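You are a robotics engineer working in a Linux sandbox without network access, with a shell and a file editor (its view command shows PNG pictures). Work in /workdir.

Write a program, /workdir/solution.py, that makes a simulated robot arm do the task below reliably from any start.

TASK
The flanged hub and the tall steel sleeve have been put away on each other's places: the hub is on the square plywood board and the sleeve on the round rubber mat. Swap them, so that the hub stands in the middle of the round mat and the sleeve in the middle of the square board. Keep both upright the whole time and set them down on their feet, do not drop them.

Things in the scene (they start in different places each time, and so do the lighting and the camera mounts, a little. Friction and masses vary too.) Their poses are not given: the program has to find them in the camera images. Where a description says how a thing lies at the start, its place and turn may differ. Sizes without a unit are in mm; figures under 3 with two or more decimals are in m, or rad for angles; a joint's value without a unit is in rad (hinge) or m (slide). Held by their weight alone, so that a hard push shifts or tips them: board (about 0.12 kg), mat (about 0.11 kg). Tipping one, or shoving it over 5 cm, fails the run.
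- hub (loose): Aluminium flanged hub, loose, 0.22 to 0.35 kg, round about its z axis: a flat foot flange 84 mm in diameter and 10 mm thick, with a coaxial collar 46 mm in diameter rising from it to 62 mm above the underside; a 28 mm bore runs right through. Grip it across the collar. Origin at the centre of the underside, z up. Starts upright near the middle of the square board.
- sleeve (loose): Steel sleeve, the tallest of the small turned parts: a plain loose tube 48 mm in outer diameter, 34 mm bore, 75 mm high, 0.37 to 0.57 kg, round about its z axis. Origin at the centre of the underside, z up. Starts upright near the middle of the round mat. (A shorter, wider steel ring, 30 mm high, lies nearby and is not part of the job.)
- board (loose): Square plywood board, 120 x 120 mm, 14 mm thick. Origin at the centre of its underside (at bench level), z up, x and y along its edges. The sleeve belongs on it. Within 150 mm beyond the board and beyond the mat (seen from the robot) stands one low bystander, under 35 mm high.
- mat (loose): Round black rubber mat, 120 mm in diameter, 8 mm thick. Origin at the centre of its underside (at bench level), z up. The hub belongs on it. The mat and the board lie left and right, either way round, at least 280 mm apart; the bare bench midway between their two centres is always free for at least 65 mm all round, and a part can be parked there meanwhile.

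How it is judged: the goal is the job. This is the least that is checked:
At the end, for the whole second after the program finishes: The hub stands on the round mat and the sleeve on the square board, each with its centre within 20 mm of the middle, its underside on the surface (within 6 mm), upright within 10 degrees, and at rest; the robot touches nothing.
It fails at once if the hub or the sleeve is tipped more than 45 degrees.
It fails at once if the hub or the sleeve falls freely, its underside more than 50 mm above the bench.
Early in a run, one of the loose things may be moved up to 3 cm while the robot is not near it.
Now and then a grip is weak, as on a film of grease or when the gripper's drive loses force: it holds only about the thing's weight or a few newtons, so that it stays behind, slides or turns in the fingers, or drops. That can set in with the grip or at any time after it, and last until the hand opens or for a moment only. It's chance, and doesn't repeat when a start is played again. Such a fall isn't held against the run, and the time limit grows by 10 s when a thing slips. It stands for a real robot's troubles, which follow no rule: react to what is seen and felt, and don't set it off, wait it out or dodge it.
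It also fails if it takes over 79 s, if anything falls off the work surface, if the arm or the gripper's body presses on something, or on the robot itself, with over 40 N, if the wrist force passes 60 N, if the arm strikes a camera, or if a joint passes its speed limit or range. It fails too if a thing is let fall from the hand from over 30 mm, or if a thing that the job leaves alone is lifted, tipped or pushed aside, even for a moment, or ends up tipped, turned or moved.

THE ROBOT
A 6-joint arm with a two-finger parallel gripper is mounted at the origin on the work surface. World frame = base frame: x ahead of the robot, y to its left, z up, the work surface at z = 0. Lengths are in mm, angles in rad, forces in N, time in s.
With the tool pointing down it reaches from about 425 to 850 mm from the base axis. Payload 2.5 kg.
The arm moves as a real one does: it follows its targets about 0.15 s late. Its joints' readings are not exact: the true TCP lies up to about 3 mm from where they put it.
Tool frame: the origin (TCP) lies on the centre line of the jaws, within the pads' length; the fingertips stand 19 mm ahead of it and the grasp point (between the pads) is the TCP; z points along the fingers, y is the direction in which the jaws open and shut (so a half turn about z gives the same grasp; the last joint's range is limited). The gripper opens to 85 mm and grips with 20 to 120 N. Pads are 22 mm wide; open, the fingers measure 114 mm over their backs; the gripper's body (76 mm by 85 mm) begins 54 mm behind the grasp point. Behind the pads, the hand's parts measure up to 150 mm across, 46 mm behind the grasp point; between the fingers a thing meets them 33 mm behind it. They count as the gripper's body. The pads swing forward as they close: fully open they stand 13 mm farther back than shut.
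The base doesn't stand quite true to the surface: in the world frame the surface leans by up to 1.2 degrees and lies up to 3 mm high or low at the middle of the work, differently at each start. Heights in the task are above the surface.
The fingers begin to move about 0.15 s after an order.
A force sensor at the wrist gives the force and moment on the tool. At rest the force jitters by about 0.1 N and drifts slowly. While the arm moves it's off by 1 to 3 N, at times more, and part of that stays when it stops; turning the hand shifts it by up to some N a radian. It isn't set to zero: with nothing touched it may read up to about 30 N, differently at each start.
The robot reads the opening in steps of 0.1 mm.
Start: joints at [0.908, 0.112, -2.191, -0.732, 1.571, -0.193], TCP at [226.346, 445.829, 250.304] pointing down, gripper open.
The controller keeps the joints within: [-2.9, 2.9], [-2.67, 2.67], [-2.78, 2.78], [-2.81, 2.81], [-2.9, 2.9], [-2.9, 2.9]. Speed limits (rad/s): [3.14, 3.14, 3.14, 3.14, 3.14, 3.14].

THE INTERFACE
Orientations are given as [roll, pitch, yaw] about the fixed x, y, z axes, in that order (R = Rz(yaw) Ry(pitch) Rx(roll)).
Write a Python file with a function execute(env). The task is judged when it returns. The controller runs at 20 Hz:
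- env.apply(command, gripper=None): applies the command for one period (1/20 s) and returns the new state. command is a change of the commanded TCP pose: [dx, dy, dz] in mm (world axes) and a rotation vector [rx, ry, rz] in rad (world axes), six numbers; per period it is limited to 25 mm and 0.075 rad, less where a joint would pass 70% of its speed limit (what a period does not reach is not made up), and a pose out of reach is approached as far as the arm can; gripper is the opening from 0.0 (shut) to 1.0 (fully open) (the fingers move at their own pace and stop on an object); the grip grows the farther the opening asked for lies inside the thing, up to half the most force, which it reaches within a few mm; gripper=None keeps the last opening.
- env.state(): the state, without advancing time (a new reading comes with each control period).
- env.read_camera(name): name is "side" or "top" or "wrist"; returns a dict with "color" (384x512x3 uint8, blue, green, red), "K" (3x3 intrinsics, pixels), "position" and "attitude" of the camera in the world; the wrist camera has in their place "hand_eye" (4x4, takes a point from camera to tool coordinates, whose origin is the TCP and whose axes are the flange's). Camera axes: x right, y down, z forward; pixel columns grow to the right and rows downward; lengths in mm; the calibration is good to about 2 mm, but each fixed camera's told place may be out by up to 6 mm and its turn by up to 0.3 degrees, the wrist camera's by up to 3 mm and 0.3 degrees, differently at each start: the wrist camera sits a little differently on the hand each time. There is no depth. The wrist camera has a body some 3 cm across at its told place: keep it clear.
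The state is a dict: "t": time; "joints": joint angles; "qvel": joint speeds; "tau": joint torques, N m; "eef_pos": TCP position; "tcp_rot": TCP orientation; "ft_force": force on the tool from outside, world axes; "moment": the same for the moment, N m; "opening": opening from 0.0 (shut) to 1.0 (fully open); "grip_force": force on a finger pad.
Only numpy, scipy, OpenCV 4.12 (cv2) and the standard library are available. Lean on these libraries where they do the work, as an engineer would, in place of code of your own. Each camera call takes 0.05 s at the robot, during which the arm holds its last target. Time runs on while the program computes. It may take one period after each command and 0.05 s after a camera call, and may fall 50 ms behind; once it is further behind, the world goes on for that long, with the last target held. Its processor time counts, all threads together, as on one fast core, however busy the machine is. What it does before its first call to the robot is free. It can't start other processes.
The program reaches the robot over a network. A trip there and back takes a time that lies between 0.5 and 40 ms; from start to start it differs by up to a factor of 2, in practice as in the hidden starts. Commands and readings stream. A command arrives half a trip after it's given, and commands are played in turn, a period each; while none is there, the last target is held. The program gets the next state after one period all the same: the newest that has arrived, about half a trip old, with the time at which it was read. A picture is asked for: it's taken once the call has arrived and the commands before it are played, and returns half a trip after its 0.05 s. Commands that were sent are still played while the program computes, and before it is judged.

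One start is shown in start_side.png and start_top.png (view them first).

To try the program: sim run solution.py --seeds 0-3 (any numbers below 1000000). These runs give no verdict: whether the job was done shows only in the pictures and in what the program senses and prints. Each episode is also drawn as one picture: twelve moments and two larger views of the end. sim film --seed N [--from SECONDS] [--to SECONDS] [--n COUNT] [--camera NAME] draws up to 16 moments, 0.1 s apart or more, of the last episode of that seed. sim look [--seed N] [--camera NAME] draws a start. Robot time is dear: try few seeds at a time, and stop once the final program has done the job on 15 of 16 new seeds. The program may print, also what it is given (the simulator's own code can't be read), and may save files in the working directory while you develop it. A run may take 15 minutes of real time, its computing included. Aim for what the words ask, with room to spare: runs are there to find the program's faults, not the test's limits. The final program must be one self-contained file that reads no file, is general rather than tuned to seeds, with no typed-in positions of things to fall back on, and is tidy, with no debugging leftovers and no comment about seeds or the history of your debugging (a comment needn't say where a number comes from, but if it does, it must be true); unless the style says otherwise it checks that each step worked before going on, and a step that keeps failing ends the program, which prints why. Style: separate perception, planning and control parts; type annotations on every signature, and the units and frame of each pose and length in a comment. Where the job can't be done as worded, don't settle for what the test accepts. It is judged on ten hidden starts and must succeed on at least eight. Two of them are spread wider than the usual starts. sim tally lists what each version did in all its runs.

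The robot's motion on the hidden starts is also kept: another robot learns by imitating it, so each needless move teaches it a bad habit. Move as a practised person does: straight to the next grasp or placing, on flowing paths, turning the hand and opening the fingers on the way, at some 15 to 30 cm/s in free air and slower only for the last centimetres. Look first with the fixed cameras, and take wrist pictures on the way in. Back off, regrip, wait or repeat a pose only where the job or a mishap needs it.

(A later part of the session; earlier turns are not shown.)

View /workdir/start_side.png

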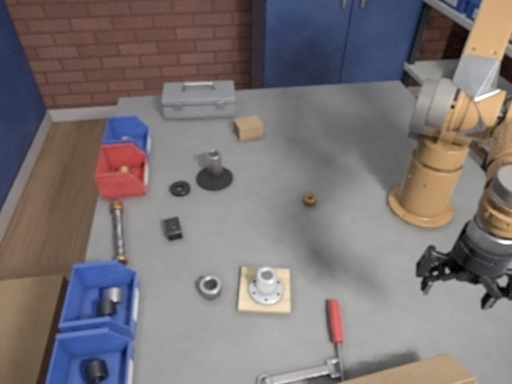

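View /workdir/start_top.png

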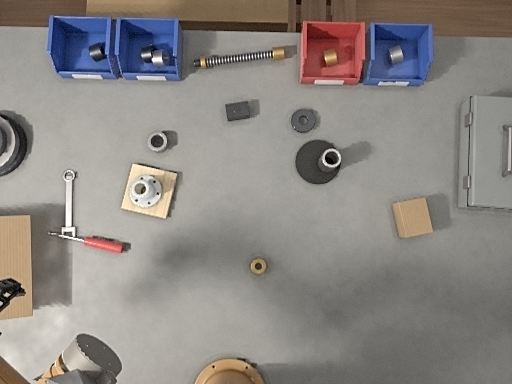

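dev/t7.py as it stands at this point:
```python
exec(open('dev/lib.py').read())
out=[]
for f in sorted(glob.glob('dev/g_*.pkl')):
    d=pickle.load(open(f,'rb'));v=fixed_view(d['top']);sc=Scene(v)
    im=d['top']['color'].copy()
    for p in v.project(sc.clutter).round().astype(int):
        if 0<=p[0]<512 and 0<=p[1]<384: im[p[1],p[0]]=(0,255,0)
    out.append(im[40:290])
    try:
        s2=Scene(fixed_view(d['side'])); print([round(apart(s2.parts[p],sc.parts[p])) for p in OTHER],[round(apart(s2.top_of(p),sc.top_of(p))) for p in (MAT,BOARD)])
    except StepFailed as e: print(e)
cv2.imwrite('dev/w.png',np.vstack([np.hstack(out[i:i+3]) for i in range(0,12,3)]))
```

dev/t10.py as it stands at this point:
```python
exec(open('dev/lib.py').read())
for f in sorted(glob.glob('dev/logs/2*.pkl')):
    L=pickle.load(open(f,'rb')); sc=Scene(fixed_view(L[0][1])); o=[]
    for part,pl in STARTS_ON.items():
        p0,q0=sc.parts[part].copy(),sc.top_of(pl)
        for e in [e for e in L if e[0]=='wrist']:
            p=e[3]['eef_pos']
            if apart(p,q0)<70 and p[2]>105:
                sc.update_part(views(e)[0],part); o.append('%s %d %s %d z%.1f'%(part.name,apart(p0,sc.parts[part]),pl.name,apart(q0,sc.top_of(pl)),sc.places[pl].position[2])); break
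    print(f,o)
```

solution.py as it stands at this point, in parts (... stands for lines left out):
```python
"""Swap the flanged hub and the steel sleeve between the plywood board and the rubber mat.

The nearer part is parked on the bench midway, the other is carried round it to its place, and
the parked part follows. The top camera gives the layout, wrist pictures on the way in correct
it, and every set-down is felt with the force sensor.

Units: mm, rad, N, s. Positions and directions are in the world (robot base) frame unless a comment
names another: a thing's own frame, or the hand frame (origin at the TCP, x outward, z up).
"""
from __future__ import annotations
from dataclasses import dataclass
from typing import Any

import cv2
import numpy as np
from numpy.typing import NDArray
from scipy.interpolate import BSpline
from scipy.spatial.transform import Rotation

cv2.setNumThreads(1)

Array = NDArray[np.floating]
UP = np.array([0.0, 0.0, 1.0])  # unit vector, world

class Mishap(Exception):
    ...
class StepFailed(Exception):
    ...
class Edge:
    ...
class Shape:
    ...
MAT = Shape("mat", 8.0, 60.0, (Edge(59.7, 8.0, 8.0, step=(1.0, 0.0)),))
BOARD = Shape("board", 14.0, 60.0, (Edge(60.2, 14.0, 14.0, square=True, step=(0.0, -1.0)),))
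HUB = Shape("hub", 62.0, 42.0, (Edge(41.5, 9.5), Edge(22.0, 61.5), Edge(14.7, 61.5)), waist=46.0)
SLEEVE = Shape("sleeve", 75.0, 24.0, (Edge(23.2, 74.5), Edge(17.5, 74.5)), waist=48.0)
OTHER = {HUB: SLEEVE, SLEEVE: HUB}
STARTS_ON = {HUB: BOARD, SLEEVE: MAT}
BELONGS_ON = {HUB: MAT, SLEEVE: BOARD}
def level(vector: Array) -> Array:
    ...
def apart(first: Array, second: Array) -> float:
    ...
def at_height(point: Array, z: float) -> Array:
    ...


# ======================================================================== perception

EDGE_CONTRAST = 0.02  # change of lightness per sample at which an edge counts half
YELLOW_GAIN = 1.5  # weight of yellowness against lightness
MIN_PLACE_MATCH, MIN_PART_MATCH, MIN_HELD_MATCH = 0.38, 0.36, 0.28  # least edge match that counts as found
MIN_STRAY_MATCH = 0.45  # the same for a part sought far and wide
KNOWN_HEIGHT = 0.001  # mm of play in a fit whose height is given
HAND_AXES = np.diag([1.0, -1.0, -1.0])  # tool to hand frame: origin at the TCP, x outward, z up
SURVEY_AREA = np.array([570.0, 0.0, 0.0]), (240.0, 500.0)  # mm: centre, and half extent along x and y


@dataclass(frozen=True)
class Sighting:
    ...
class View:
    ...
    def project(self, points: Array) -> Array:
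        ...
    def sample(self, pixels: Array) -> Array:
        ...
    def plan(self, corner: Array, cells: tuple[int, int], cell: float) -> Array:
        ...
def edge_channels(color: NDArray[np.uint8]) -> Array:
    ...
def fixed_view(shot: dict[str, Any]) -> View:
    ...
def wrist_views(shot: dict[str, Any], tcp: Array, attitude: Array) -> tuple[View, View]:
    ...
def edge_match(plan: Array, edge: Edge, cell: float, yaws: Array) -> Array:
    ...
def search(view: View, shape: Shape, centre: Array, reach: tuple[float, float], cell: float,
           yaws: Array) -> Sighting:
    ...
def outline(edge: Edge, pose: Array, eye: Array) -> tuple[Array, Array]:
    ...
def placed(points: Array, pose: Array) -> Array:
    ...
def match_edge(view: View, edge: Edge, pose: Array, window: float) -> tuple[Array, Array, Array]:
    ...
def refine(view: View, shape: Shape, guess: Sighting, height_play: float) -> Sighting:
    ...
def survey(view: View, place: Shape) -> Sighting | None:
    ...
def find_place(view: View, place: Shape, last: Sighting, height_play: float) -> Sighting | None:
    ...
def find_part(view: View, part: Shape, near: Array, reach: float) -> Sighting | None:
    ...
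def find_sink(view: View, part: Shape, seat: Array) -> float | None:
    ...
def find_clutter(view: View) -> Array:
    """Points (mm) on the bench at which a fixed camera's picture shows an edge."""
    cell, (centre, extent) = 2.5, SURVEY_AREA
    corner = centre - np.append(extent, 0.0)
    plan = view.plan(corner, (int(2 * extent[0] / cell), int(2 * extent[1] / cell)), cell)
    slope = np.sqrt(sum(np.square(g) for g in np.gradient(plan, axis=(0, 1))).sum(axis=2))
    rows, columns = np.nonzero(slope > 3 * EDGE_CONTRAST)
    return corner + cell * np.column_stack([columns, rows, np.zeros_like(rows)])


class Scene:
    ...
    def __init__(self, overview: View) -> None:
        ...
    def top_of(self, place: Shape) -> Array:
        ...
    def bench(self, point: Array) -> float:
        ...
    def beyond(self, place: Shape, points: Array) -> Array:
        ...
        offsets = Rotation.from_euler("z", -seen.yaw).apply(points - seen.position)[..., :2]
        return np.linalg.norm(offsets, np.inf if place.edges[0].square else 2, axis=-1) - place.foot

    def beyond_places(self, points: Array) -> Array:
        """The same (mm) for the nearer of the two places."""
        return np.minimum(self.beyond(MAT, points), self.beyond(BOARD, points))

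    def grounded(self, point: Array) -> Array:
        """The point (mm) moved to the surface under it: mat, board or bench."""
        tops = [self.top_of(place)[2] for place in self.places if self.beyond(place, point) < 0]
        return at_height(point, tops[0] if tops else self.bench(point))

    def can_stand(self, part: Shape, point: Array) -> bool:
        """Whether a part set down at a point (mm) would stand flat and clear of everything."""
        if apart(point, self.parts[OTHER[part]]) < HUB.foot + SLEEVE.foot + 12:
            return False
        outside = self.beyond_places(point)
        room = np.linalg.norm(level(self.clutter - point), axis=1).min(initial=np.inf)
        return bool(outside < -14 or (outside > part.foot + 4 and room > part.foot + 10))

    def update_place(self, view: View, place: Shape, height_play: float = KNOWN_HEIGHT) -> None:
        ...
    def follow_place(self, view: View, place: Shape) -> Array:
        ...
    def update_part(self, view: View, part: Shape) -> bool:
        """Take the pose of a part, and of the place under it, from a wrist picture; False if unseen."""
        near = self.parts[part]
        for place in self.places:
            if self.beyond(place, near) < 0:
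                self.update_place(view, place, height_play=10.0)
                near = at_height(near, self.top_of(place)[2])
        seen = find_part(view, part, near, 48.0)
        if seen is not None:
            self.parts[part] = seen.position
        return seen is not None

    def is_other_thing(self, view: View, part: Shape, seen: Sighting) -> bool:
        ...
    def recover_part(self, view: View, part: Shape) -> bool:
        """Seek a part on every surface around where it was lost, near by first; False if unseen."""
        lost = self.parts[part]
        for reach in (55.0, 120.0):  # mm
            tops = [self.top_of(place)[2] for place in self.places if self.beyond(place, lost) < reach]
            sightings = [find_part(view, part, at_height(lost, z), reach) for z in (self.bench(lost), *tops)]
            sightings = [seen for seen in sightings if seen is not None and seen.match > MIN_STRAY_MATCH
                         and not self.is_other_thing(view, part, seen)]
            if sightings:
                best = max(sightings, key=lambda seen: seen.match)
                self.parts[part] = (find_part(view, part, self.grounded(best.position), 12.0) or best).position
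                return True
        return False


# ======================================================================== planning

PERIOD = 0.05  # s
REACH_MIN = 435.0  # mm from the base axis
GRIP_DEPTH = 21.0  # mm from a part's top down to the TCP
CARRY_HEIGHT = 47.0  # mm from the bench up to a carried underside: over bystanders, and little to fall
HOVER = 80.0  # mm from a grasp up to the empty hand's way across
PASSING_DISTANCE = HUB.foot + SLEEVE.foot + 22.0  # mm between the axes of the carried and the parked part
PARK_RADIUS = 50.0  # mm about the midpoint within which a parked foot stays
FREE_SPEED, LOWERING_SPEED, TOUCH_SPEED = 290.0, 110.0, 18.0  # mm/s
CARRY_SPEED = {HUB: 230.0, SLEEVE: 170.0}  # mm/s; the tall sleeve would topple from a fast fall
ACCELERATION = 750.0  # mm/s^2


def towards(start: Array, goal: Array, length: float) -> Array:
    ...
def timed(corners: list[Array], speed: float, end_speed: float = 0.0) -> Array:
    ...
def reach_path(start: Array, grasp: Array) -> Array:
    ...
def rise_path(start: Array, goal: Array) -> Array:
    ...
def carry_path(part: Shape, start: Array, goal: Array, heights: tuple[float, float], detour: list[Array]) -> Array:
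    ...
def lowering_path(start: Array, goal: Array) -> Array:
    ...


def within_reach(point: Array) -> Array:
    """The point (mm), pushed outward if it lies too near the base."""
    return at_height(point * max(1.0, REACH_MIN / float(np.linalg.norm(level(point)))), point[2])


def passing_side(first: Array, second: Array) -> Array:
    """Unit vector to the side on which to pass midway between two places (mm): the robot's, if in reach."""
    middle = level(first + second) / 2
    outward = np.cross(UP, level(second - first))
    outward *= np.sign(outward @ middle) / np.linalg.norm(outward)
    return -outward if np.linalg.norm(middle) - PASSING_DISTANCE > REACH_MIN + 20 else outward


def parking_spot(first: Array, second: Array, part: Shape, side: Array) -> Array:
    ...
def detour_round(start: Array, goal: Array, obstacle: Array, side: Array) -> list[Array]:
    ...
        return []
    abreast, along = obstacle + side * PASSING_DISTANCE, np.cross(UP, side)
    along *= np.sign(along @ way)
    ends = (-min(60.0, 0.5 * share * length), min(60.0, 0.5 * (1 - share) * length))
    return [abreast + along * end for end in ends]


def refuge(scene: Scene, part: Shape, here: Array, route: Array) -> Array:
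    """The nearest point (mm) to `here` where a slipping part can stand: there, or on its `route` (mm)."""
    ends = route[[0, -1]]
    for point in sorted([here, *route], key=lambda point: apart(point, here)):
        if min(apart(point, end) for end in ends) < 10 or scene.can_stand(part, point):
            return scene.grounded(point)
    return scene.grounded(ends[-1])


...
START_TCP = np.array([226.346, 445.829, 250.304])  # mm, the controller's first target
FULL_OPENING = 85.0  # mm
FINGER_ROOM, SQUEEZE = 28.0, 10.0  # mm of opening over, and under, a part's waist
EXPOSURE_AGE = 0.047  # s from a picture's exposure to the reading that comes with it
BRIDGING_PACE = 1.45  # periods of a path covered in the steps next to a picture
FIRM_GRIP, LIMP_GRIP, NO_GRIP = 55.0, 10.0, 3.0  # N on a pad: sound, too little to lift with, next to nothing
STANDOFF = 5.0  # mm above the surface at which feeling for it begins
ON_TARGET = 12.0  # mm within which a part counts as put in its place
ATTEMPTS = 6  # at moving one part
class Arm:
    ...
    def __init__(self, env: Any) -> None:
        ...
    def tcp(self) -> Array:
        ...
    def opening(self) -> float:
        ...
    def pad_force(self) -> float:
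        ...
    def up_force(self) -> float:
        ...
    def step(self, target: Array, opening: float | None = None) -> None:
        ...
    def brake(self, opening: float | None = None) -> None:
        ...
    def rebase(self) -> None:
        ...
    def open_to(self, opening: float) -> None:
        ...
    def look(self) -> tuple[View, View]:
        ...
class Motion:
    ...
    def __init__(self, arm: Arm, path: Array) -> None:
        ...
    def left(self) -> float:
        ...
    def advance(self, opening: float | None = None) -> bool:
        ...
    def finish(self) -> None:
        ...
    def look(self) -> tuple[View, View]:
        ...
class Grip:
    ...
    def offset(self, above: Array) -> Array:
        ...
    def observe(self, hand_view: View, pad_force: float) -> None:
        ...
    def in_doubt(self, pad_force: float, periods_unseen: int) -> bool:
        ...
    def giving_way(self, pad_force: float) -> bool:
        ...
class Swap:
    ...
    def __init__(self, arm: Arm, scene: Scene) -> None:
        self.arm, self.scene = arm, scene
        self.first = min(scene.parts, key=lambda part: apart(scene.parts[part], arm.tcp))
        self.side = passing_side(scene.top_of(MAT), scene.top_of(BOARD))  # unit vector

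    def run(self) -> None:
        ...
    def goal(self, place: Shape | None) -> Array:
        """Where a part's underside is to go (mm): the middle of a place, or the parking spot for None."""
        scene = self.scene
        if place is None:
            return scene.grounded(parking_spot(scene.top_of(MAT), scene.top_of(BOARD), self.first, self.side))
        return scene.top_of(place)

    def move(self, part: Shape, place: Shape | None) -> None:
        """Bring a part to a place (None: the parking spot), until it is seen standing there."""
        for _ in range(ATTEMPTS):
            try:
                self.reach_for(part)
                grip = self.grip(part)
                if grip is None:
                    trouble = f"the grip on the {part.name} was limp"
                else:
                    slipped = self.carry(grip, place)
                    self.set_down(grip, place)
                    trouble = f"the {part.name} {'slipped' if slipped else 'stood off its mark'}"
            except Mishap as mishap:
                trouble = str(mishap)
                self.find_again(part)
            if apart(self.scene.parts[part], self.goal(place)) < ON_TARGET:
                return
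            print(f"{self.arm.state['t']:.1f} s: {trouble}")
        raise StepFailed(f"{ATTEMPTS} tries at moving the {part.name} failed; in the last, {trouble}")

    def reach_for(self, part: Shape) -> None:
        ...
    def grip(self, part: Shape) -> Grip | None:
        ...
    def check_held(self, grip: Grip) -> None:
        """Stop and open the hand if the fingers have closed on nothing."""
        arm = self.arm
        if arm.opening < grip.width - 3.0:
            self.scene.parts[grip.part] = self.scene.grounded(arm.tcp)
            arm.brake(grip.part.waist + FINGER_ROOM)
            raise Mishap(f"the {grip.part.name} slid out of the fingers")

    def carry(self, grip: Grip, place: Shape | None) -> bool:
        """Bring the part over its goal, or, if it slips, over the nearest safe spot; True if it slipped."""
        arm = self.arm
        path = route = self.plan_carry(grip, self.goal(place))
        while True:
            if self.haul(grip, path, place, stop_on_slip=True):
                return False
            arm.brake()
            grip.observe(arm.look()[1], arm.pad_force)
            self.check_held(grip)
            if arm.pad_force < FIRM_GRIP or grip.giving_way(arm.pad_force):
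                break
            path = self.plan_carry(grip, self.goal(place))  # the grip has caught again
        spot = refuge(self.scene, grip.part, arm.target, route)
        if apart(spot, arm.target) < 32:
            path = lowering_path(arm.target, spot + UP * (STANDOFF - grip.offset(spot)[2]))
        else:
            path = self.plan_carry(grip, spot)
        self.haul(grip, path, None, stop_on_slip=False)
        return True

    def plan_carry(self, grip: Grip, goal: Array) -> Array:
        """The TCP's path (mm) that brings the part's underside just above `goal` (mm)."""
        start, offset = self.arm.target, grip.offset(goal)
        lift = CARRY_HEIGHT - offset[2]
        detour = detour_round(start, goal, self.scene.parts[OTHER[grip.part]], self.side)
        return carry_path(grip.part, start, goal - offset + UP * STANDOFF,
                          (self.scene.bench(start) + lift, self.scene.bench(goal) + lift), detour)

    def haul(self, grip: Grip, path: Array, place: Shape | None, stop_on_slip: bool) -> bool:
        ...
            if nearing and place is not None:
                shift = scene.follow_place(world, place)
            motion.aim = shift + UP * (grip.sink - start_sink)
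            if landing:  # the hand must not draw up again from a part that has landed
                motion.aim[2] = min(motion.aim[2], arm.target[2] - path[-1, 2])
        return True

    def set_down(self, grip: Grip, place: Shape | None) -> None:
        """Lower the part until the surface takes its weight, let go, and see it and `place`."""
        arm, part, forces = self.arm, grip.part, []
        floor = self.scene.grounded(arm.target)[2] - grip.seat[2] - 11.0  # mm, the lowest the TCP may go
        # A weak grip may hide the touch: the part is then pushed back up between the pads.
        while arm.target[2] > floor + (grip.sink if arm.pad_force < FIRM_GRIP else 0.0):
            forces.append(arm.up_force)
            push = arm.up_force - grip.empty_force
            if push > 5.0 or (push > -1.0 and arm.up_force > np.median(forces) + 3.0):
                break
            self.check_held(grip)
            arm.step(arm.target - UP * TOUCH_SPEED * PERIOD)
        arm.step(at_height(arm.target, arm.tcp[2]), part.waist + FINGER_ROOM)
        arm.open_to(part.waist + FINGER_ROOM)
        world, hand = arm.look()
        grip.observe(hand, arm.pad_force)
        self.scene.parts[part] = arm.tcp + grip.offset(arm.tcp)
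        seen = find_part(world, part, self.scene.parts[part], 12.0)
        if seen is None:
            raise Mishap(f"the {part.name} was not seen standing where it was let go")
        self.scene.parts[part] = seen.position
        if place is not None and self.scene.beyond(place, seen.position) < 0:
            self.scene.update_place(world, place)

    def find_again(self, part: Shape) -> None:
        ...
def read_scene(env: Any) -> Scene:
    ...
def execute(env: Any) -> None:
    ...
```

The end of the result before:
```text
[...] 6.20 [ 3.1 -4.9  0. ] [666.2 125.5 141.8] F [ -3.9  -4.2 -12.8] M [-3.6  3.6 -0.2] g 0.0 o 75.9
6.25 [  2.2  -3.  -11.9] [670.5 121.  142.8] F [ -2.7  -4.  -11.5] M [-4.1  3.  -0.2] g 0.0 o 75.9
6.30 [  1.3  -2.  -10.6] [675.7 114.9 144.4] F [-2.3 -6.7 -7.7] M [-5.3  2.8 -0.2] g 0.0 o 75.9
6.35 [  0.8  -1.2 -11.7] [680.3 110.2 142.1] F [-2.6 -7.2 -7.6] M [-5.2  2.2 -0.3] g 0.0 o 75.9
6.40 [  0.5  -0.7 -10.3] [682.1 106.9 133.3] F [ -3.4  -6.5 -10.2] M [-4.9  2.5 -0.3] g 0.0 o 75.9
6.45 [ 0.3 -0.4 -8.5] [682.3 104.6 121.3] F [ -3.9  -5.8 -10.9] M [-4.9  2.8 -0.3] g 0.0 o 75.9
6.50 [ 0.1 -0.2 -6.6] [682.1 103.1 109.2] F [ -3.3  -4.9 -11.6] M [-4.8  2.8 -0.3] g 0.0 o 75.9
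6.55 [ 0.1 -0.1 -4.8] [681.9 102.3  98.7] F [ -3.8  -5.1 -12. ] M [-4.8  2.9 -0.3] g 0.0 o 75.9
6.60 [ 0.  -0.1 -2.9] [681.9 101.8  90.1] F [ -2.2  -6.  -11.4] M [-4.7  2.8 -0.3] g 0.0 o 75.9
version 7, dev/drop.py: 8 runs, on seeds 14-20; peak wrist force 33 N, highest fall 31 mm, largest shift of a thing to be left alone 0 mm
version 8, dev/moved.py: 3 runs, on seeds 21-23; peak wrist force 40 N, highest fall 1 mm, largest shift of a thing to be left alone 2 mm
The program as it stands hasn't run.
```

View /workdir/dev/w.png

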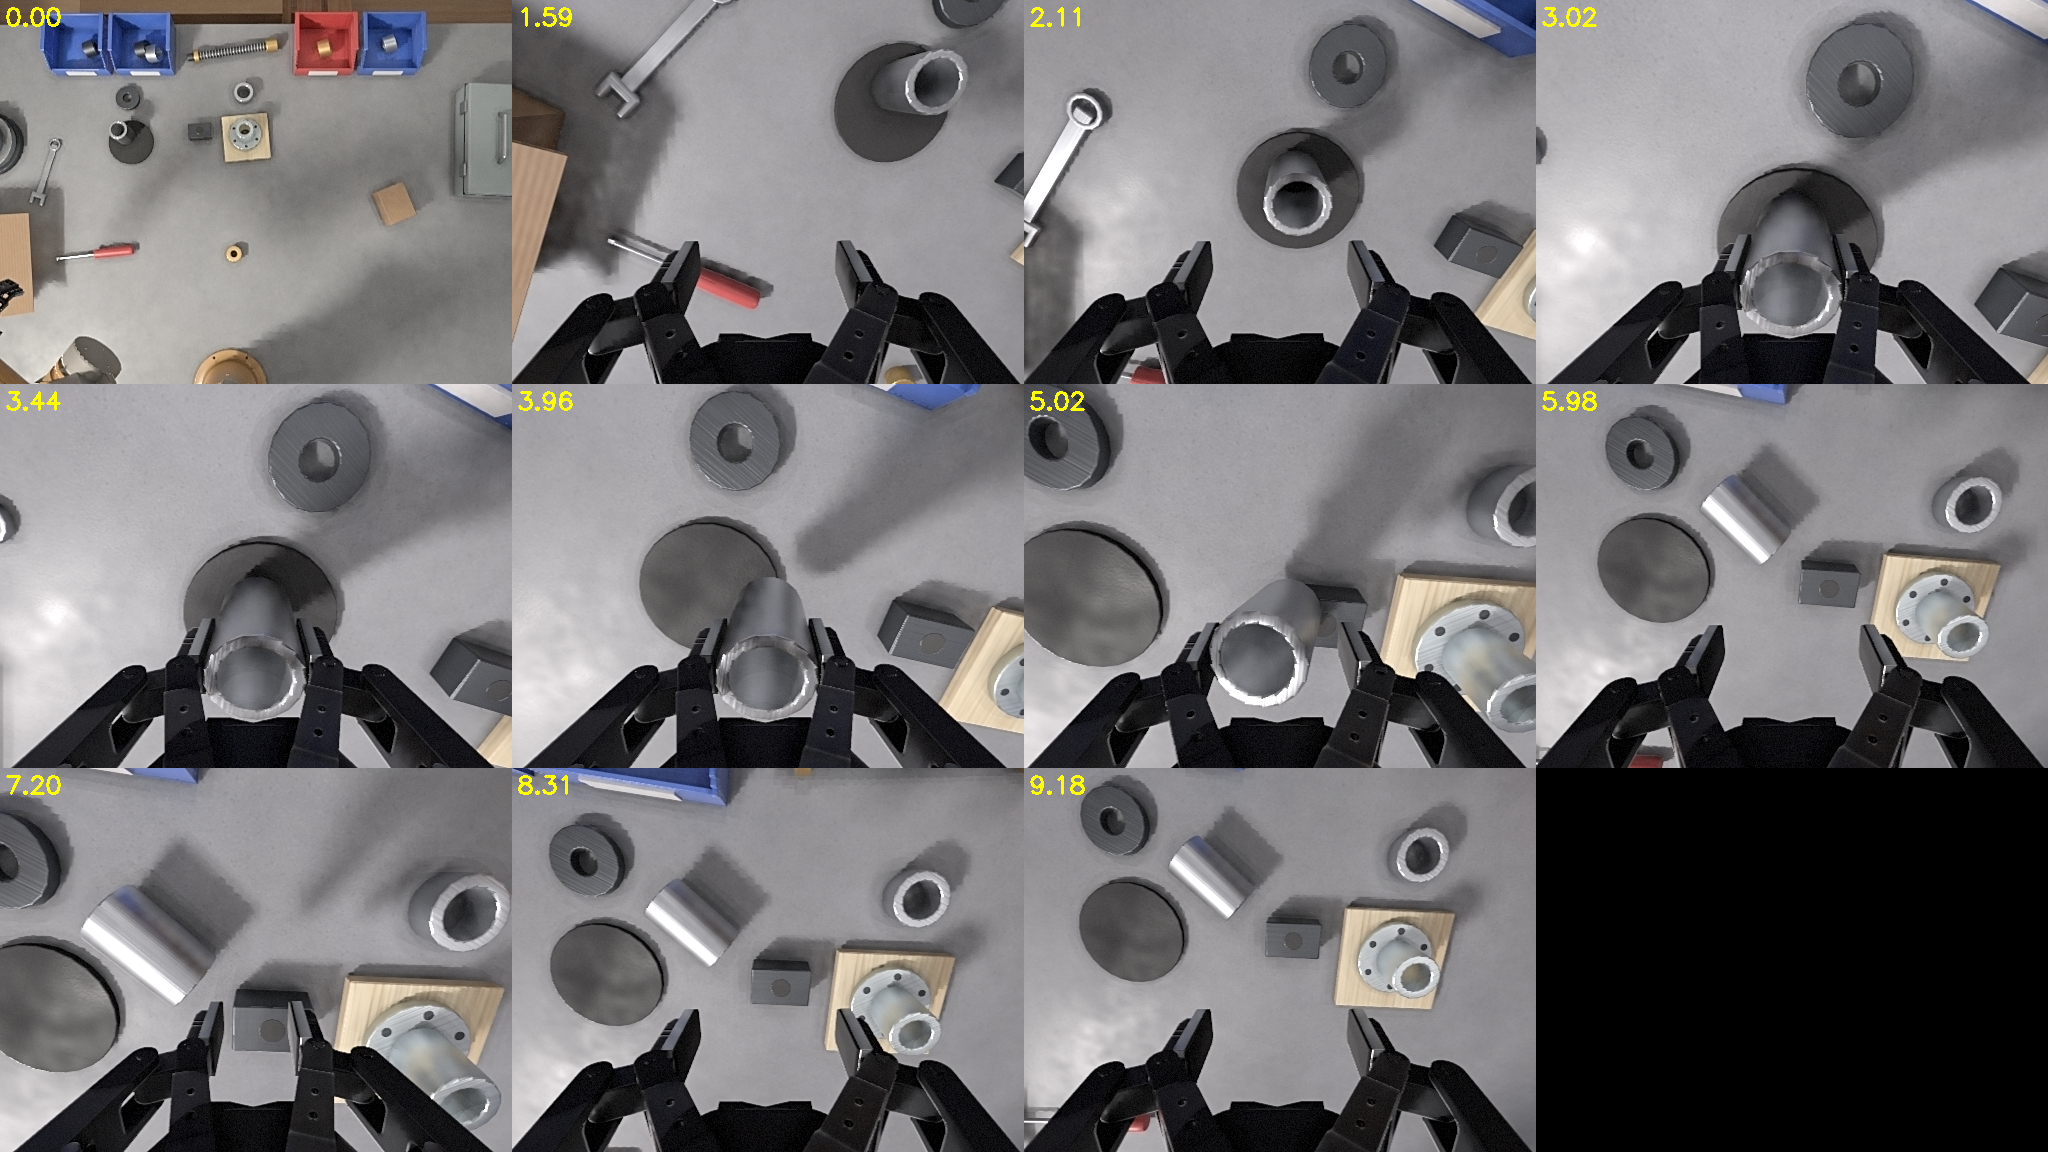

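```bash
cd /workdir; python3 - <<'E'
s=open('solution.py').read()
def rep(a,b):
    global s
    assert s.count(a)==1,(s.count(a),a); s=s.replace(a,b)
def between(a,b,new):
    global s
    i=s.index(a);j=s.index(b,i); s=s[:i]+new+s[j:]
rep("from scipy.spatial.transform","from scipy.spatial import KDTree\nfrom scipy.spatial.transform")
rep("slope > 3 * EDGE_CONTRAST","slope > 2.5 * EDGE_CONTRAST")
rep("    def grounded(",'''    def room(self, points: Array) -> Array:
        """Level distance (mm) from a point, or each of several (mm), to the nearest bystander."""
        return KDTree(self.clutter[:, :2], balanced_tree=False).query(points[..., :2])[0]

    def grounded(''')
rep('''        room = np.linalg.norm(level(self.clutter - point), axis=1).min(initial=np.inf)
''','')
rep("and room > part.foot + 10","and self.room(point) > part.foot + 10")
rep('''        seen = find_part(view, part, near, 48.0)
        if seen is not None:
            self.parts[part] = seen.position
        return seen is not None
''','''        seen = find_part(view, part, near, 48.0)
        if seen is None or seen.match < MIN_CLEAR_MATCH:
            return False
        self.parts[part] = seen.position
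        return True
''')
s=s.replace("MIN_STRAY_MATCH","MIN_CLEAR_MATCH").replace("the same for a part sought far and wide","the same for a part in clear view, sought far and wide")
rep("REACH_MIN = 435.0  # mm from the base axis","REACH_MIN, REACH_MAX = 435.0, 780.0  # mm from the base axis")
rep("PARK_RADIUS = 50.0  # mm about the midpoint within which a parked foot stays","PARK_GAP, PARK_COMFORT = 18.0, 45.0  # mm round a parked foot: needed, and wanted towards bystanders")
between("def passing_side(","def refuge",'''def sideways(start: Array, goal: Array) -> Array:
    """The level unit vector square to the way between two points (mm) that points away from the base."""
    across = np.cross(UP, level(goal - start))
    return across * np.sign(across @ (start + goal)) / np.linalg.norm(across)


def parking_spot(scene: Scene, part: Shape) -> Array:
    """A bare spot (mm) near the middle between the places, a little aside to leave room for passing."""
    mat, board = scene.top_of(MAT), scene.top_of(BOARD)
    middle = level(mat + board) / 2
    pass_inside = np.linalg.norm(middle) - PASSING_DISTANCE > REACH_MIN + 20
    wanted = middle + sideways(mat, board) * (50.0 - part.foot) * (1 if pass_inside else -1)
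    spots = wanted + 6.0 * np.mgrid[-30:31, -16:17, 0:1].reshape(3, -1).T
    radius, gap = np.linalg.norm(spots, axis=1), scene.room(spots) - part.foot
    usable = ((gap > PARK_GAP) & (scene.beyond_places(spots) > part.foot + PARK_GAP)
              & (radius > REACH_MIN) & (radius < REACH_MAX))
    for occupied in (mat, board, scene.parts[OTHER[part]]):
        usable &= np.linalg.norm(level(spots - occupied), axis=1) > PASSING_DISTANCE + 15
    if not usable.any():
        return scene.grounded(middle)
    cost = np.linalg.norm(spots - wanted, axis=1) + 2 * np.maximum(0.0, PARK_COMFORT - gap)
    return scene.grounded(spots[usable][cost[usable].argmin()])


def detour_round(start: Array, goal: Array, obstacle: Array) -> list[Array]:
    """Guide points (mm) for the shorter way in reach round the other part; none if the way is clear."""
    way = level(goal - start)
    length = float(np.linalg.norm(way))
    share = float(np.clip((obstacle - start) @ way / max(length ** 2, 1.0), 0.0, 1.0))
    nearest = start + share * way
    if share in (0.0, 1.0) or apart(nearest, obstacle) > PASSING_DISTANCE:
        return []
    abreast = min((obstacle + sign * PASSING_DISTANCE * sideways(start, goal) for sign in (1, -1)),
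                  key=lambda point: (not REACH_MIN < np.linalg.norm(level(point)) < REACH_MAX, apart(point, nearest)))
    ends = (-min(60.0, 0.5 * share * length), min(60.0, 0.5 * (1 - share) * length))
    return [abreast + way * end / length for end in ends]


''')
rep(", self.scene.parts[OTHER[grip.part]], self.side)",", self.scene.parts[OTHER[grip.part]])")
rep("        self.side = passing_side(scene.top_of(MAT), scene.top_of(BOARD))  # unit vector\n","        self.parking = parking_spot(scene, self.first)  # mm\n")
between("        scene = self.scene\n        if place is None","    def move",'''        return self.parking if place is None else self.scene.top_of(place)

''')
rep('''                    slipped = self.carry(grip, place)
                    self.set_down(grip, place)
''','''                    slipped = self.deliver(grip, place)
                    self.let_go(grip, place)
''')
rep("    def carry(self",'''    def deliver(self, grip: Grip, place: Shape | None) -> bool:
        """Carry the part until it stands on a surface; True if it slipped and was set down on the way."""
        for _ in range(3):
            if place is None:
                self.parking = parking_spot(self.scene, grip.part)
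            slipped = self.carry(grip, place)
            if self.touch_down(grip):
                return slipped
            self.scene.clutter = np.vstack([self.scene.clutter, level(self.arm.tcp)])
        raise StepFailed(f"the {grip.part.name} keeps meeting something above the surface")

    def carry(self''')
rep('''    def set_down(self, grip: Grip, place: Shape | None) -> None:
        """Lower the part until the surface takes its weight, let go, and see it and `place`."""
        arm, part, forces = self.arm, grip.part, []
        floor = self.scene.grounded(arm.target)[2] - grip.seat[2] - 11.0  # mm, the lowest the TCP may go
''','''    def touch_down(self, grip: Grip) -> bool:
        """Lower the part until its weight is taken; False if that is well above the surface."""
        arm, forces = self.arm, []
        standing = self.scene.grounded(arm.target)[2] - grip.seat[2]  # mm, TCP height with the part down, unslid
        floor = standing - 11.0  # mm, the lowest the TCP may go
''')
rep('''        arm.step(at_height(arm.target, arm.tcp[2]), part.waist + FINGER_ROOM)
''','''        if arm.tcp[2] - grip.sink > standing + 16.0:
            arm.brake()
            grip.observe(arm.look()[1], arm.pad_force)
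        return arm.tcp[2] - grip.sink <= standing + 16.0

    def let_go(self, grip: Grip, place: Shape | None) -> None:
        """Open the hand, and see that the part stands, and where `place` lies under it."""
        arm, part = self.arm, grip.part
        arm.step(at_height(arm.target, arm.tcp[2]), part.waist + FINGER_ROOM)
''')
rep("The nearer part is parked on the bench midway,","The nearer part is parked on a bare spot midway,")
open('solution.py','w').write(s)
E
sed -i 's/S.set_down/S.let_go/g' dev/logged.py
cat > dev/t7.py <<'E'
exec(open('dev/lib.py').read())
out=[];seen=set();mm=[]
for f in sorted(glob.glob('dev/logs/2*.pkl'))[::-1]:
    L=pickle.load(open(f,'rb'));v=fixed_view(L[0][1]);sc=Scene(v)
    first=min(sc.parts,key=lambda p:apart(sc.parts[p],START_TCP))
    t=time.process_time();pk=parking_spot(sc,first);t=time.process_time()-t
    im=L[0][1]['color'].copy()
    for p in v.project(sc.clutter).round().astype(int):
        if 0<=p[0]<512 and 0<=p[1]<384: im[p[1],p[0]]=(0,255,0)
    cv2.circle(im,tuple(v.project(pk).astype(int)),int(first.foot/2.6),(0,0,255),1)
    a,b=sc.parts[OTHER[first]],sc.top_of(STARTS_ON[first])
    P=carry_path(HUB,a,b,(50,50),detour_round(a,b,pk)); cv2.polylines(im,[v.project(level(P)).astype(np.int32)],False,(255,0,0))
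    mm.append((round(apart(pk,(sc.top_of(MAT)+sc.top_of(BOARD))/2)),round(min(apart(p,pk) for p in P))))
    out.append(im[60:260,40:440])
print(t,mm)
out+= [out[0]*0]*(-len(out)%4)
cv2.imwrite('dev/w.png',np.vstack([np.hstack(out[i:i+4]) for i in range(0,len(out),4)]))
E
python3 dev/t7.py
```

View /workdir/dev/w.png

```text
0.0024741920000002082 [(8, 88), (8, 88), (72, 88), (26, 88), (26, 88), (26, 88), (26, 88), (8, 88), (8, 88), (26, 88), (26, 88), (18, 88), (26, 88), (20, 88), (8, 88), (8, 88), (8, 88), (47, 88), (26, 88), (19, 88), (26, 88), (16, 88), (26, 88)]
```

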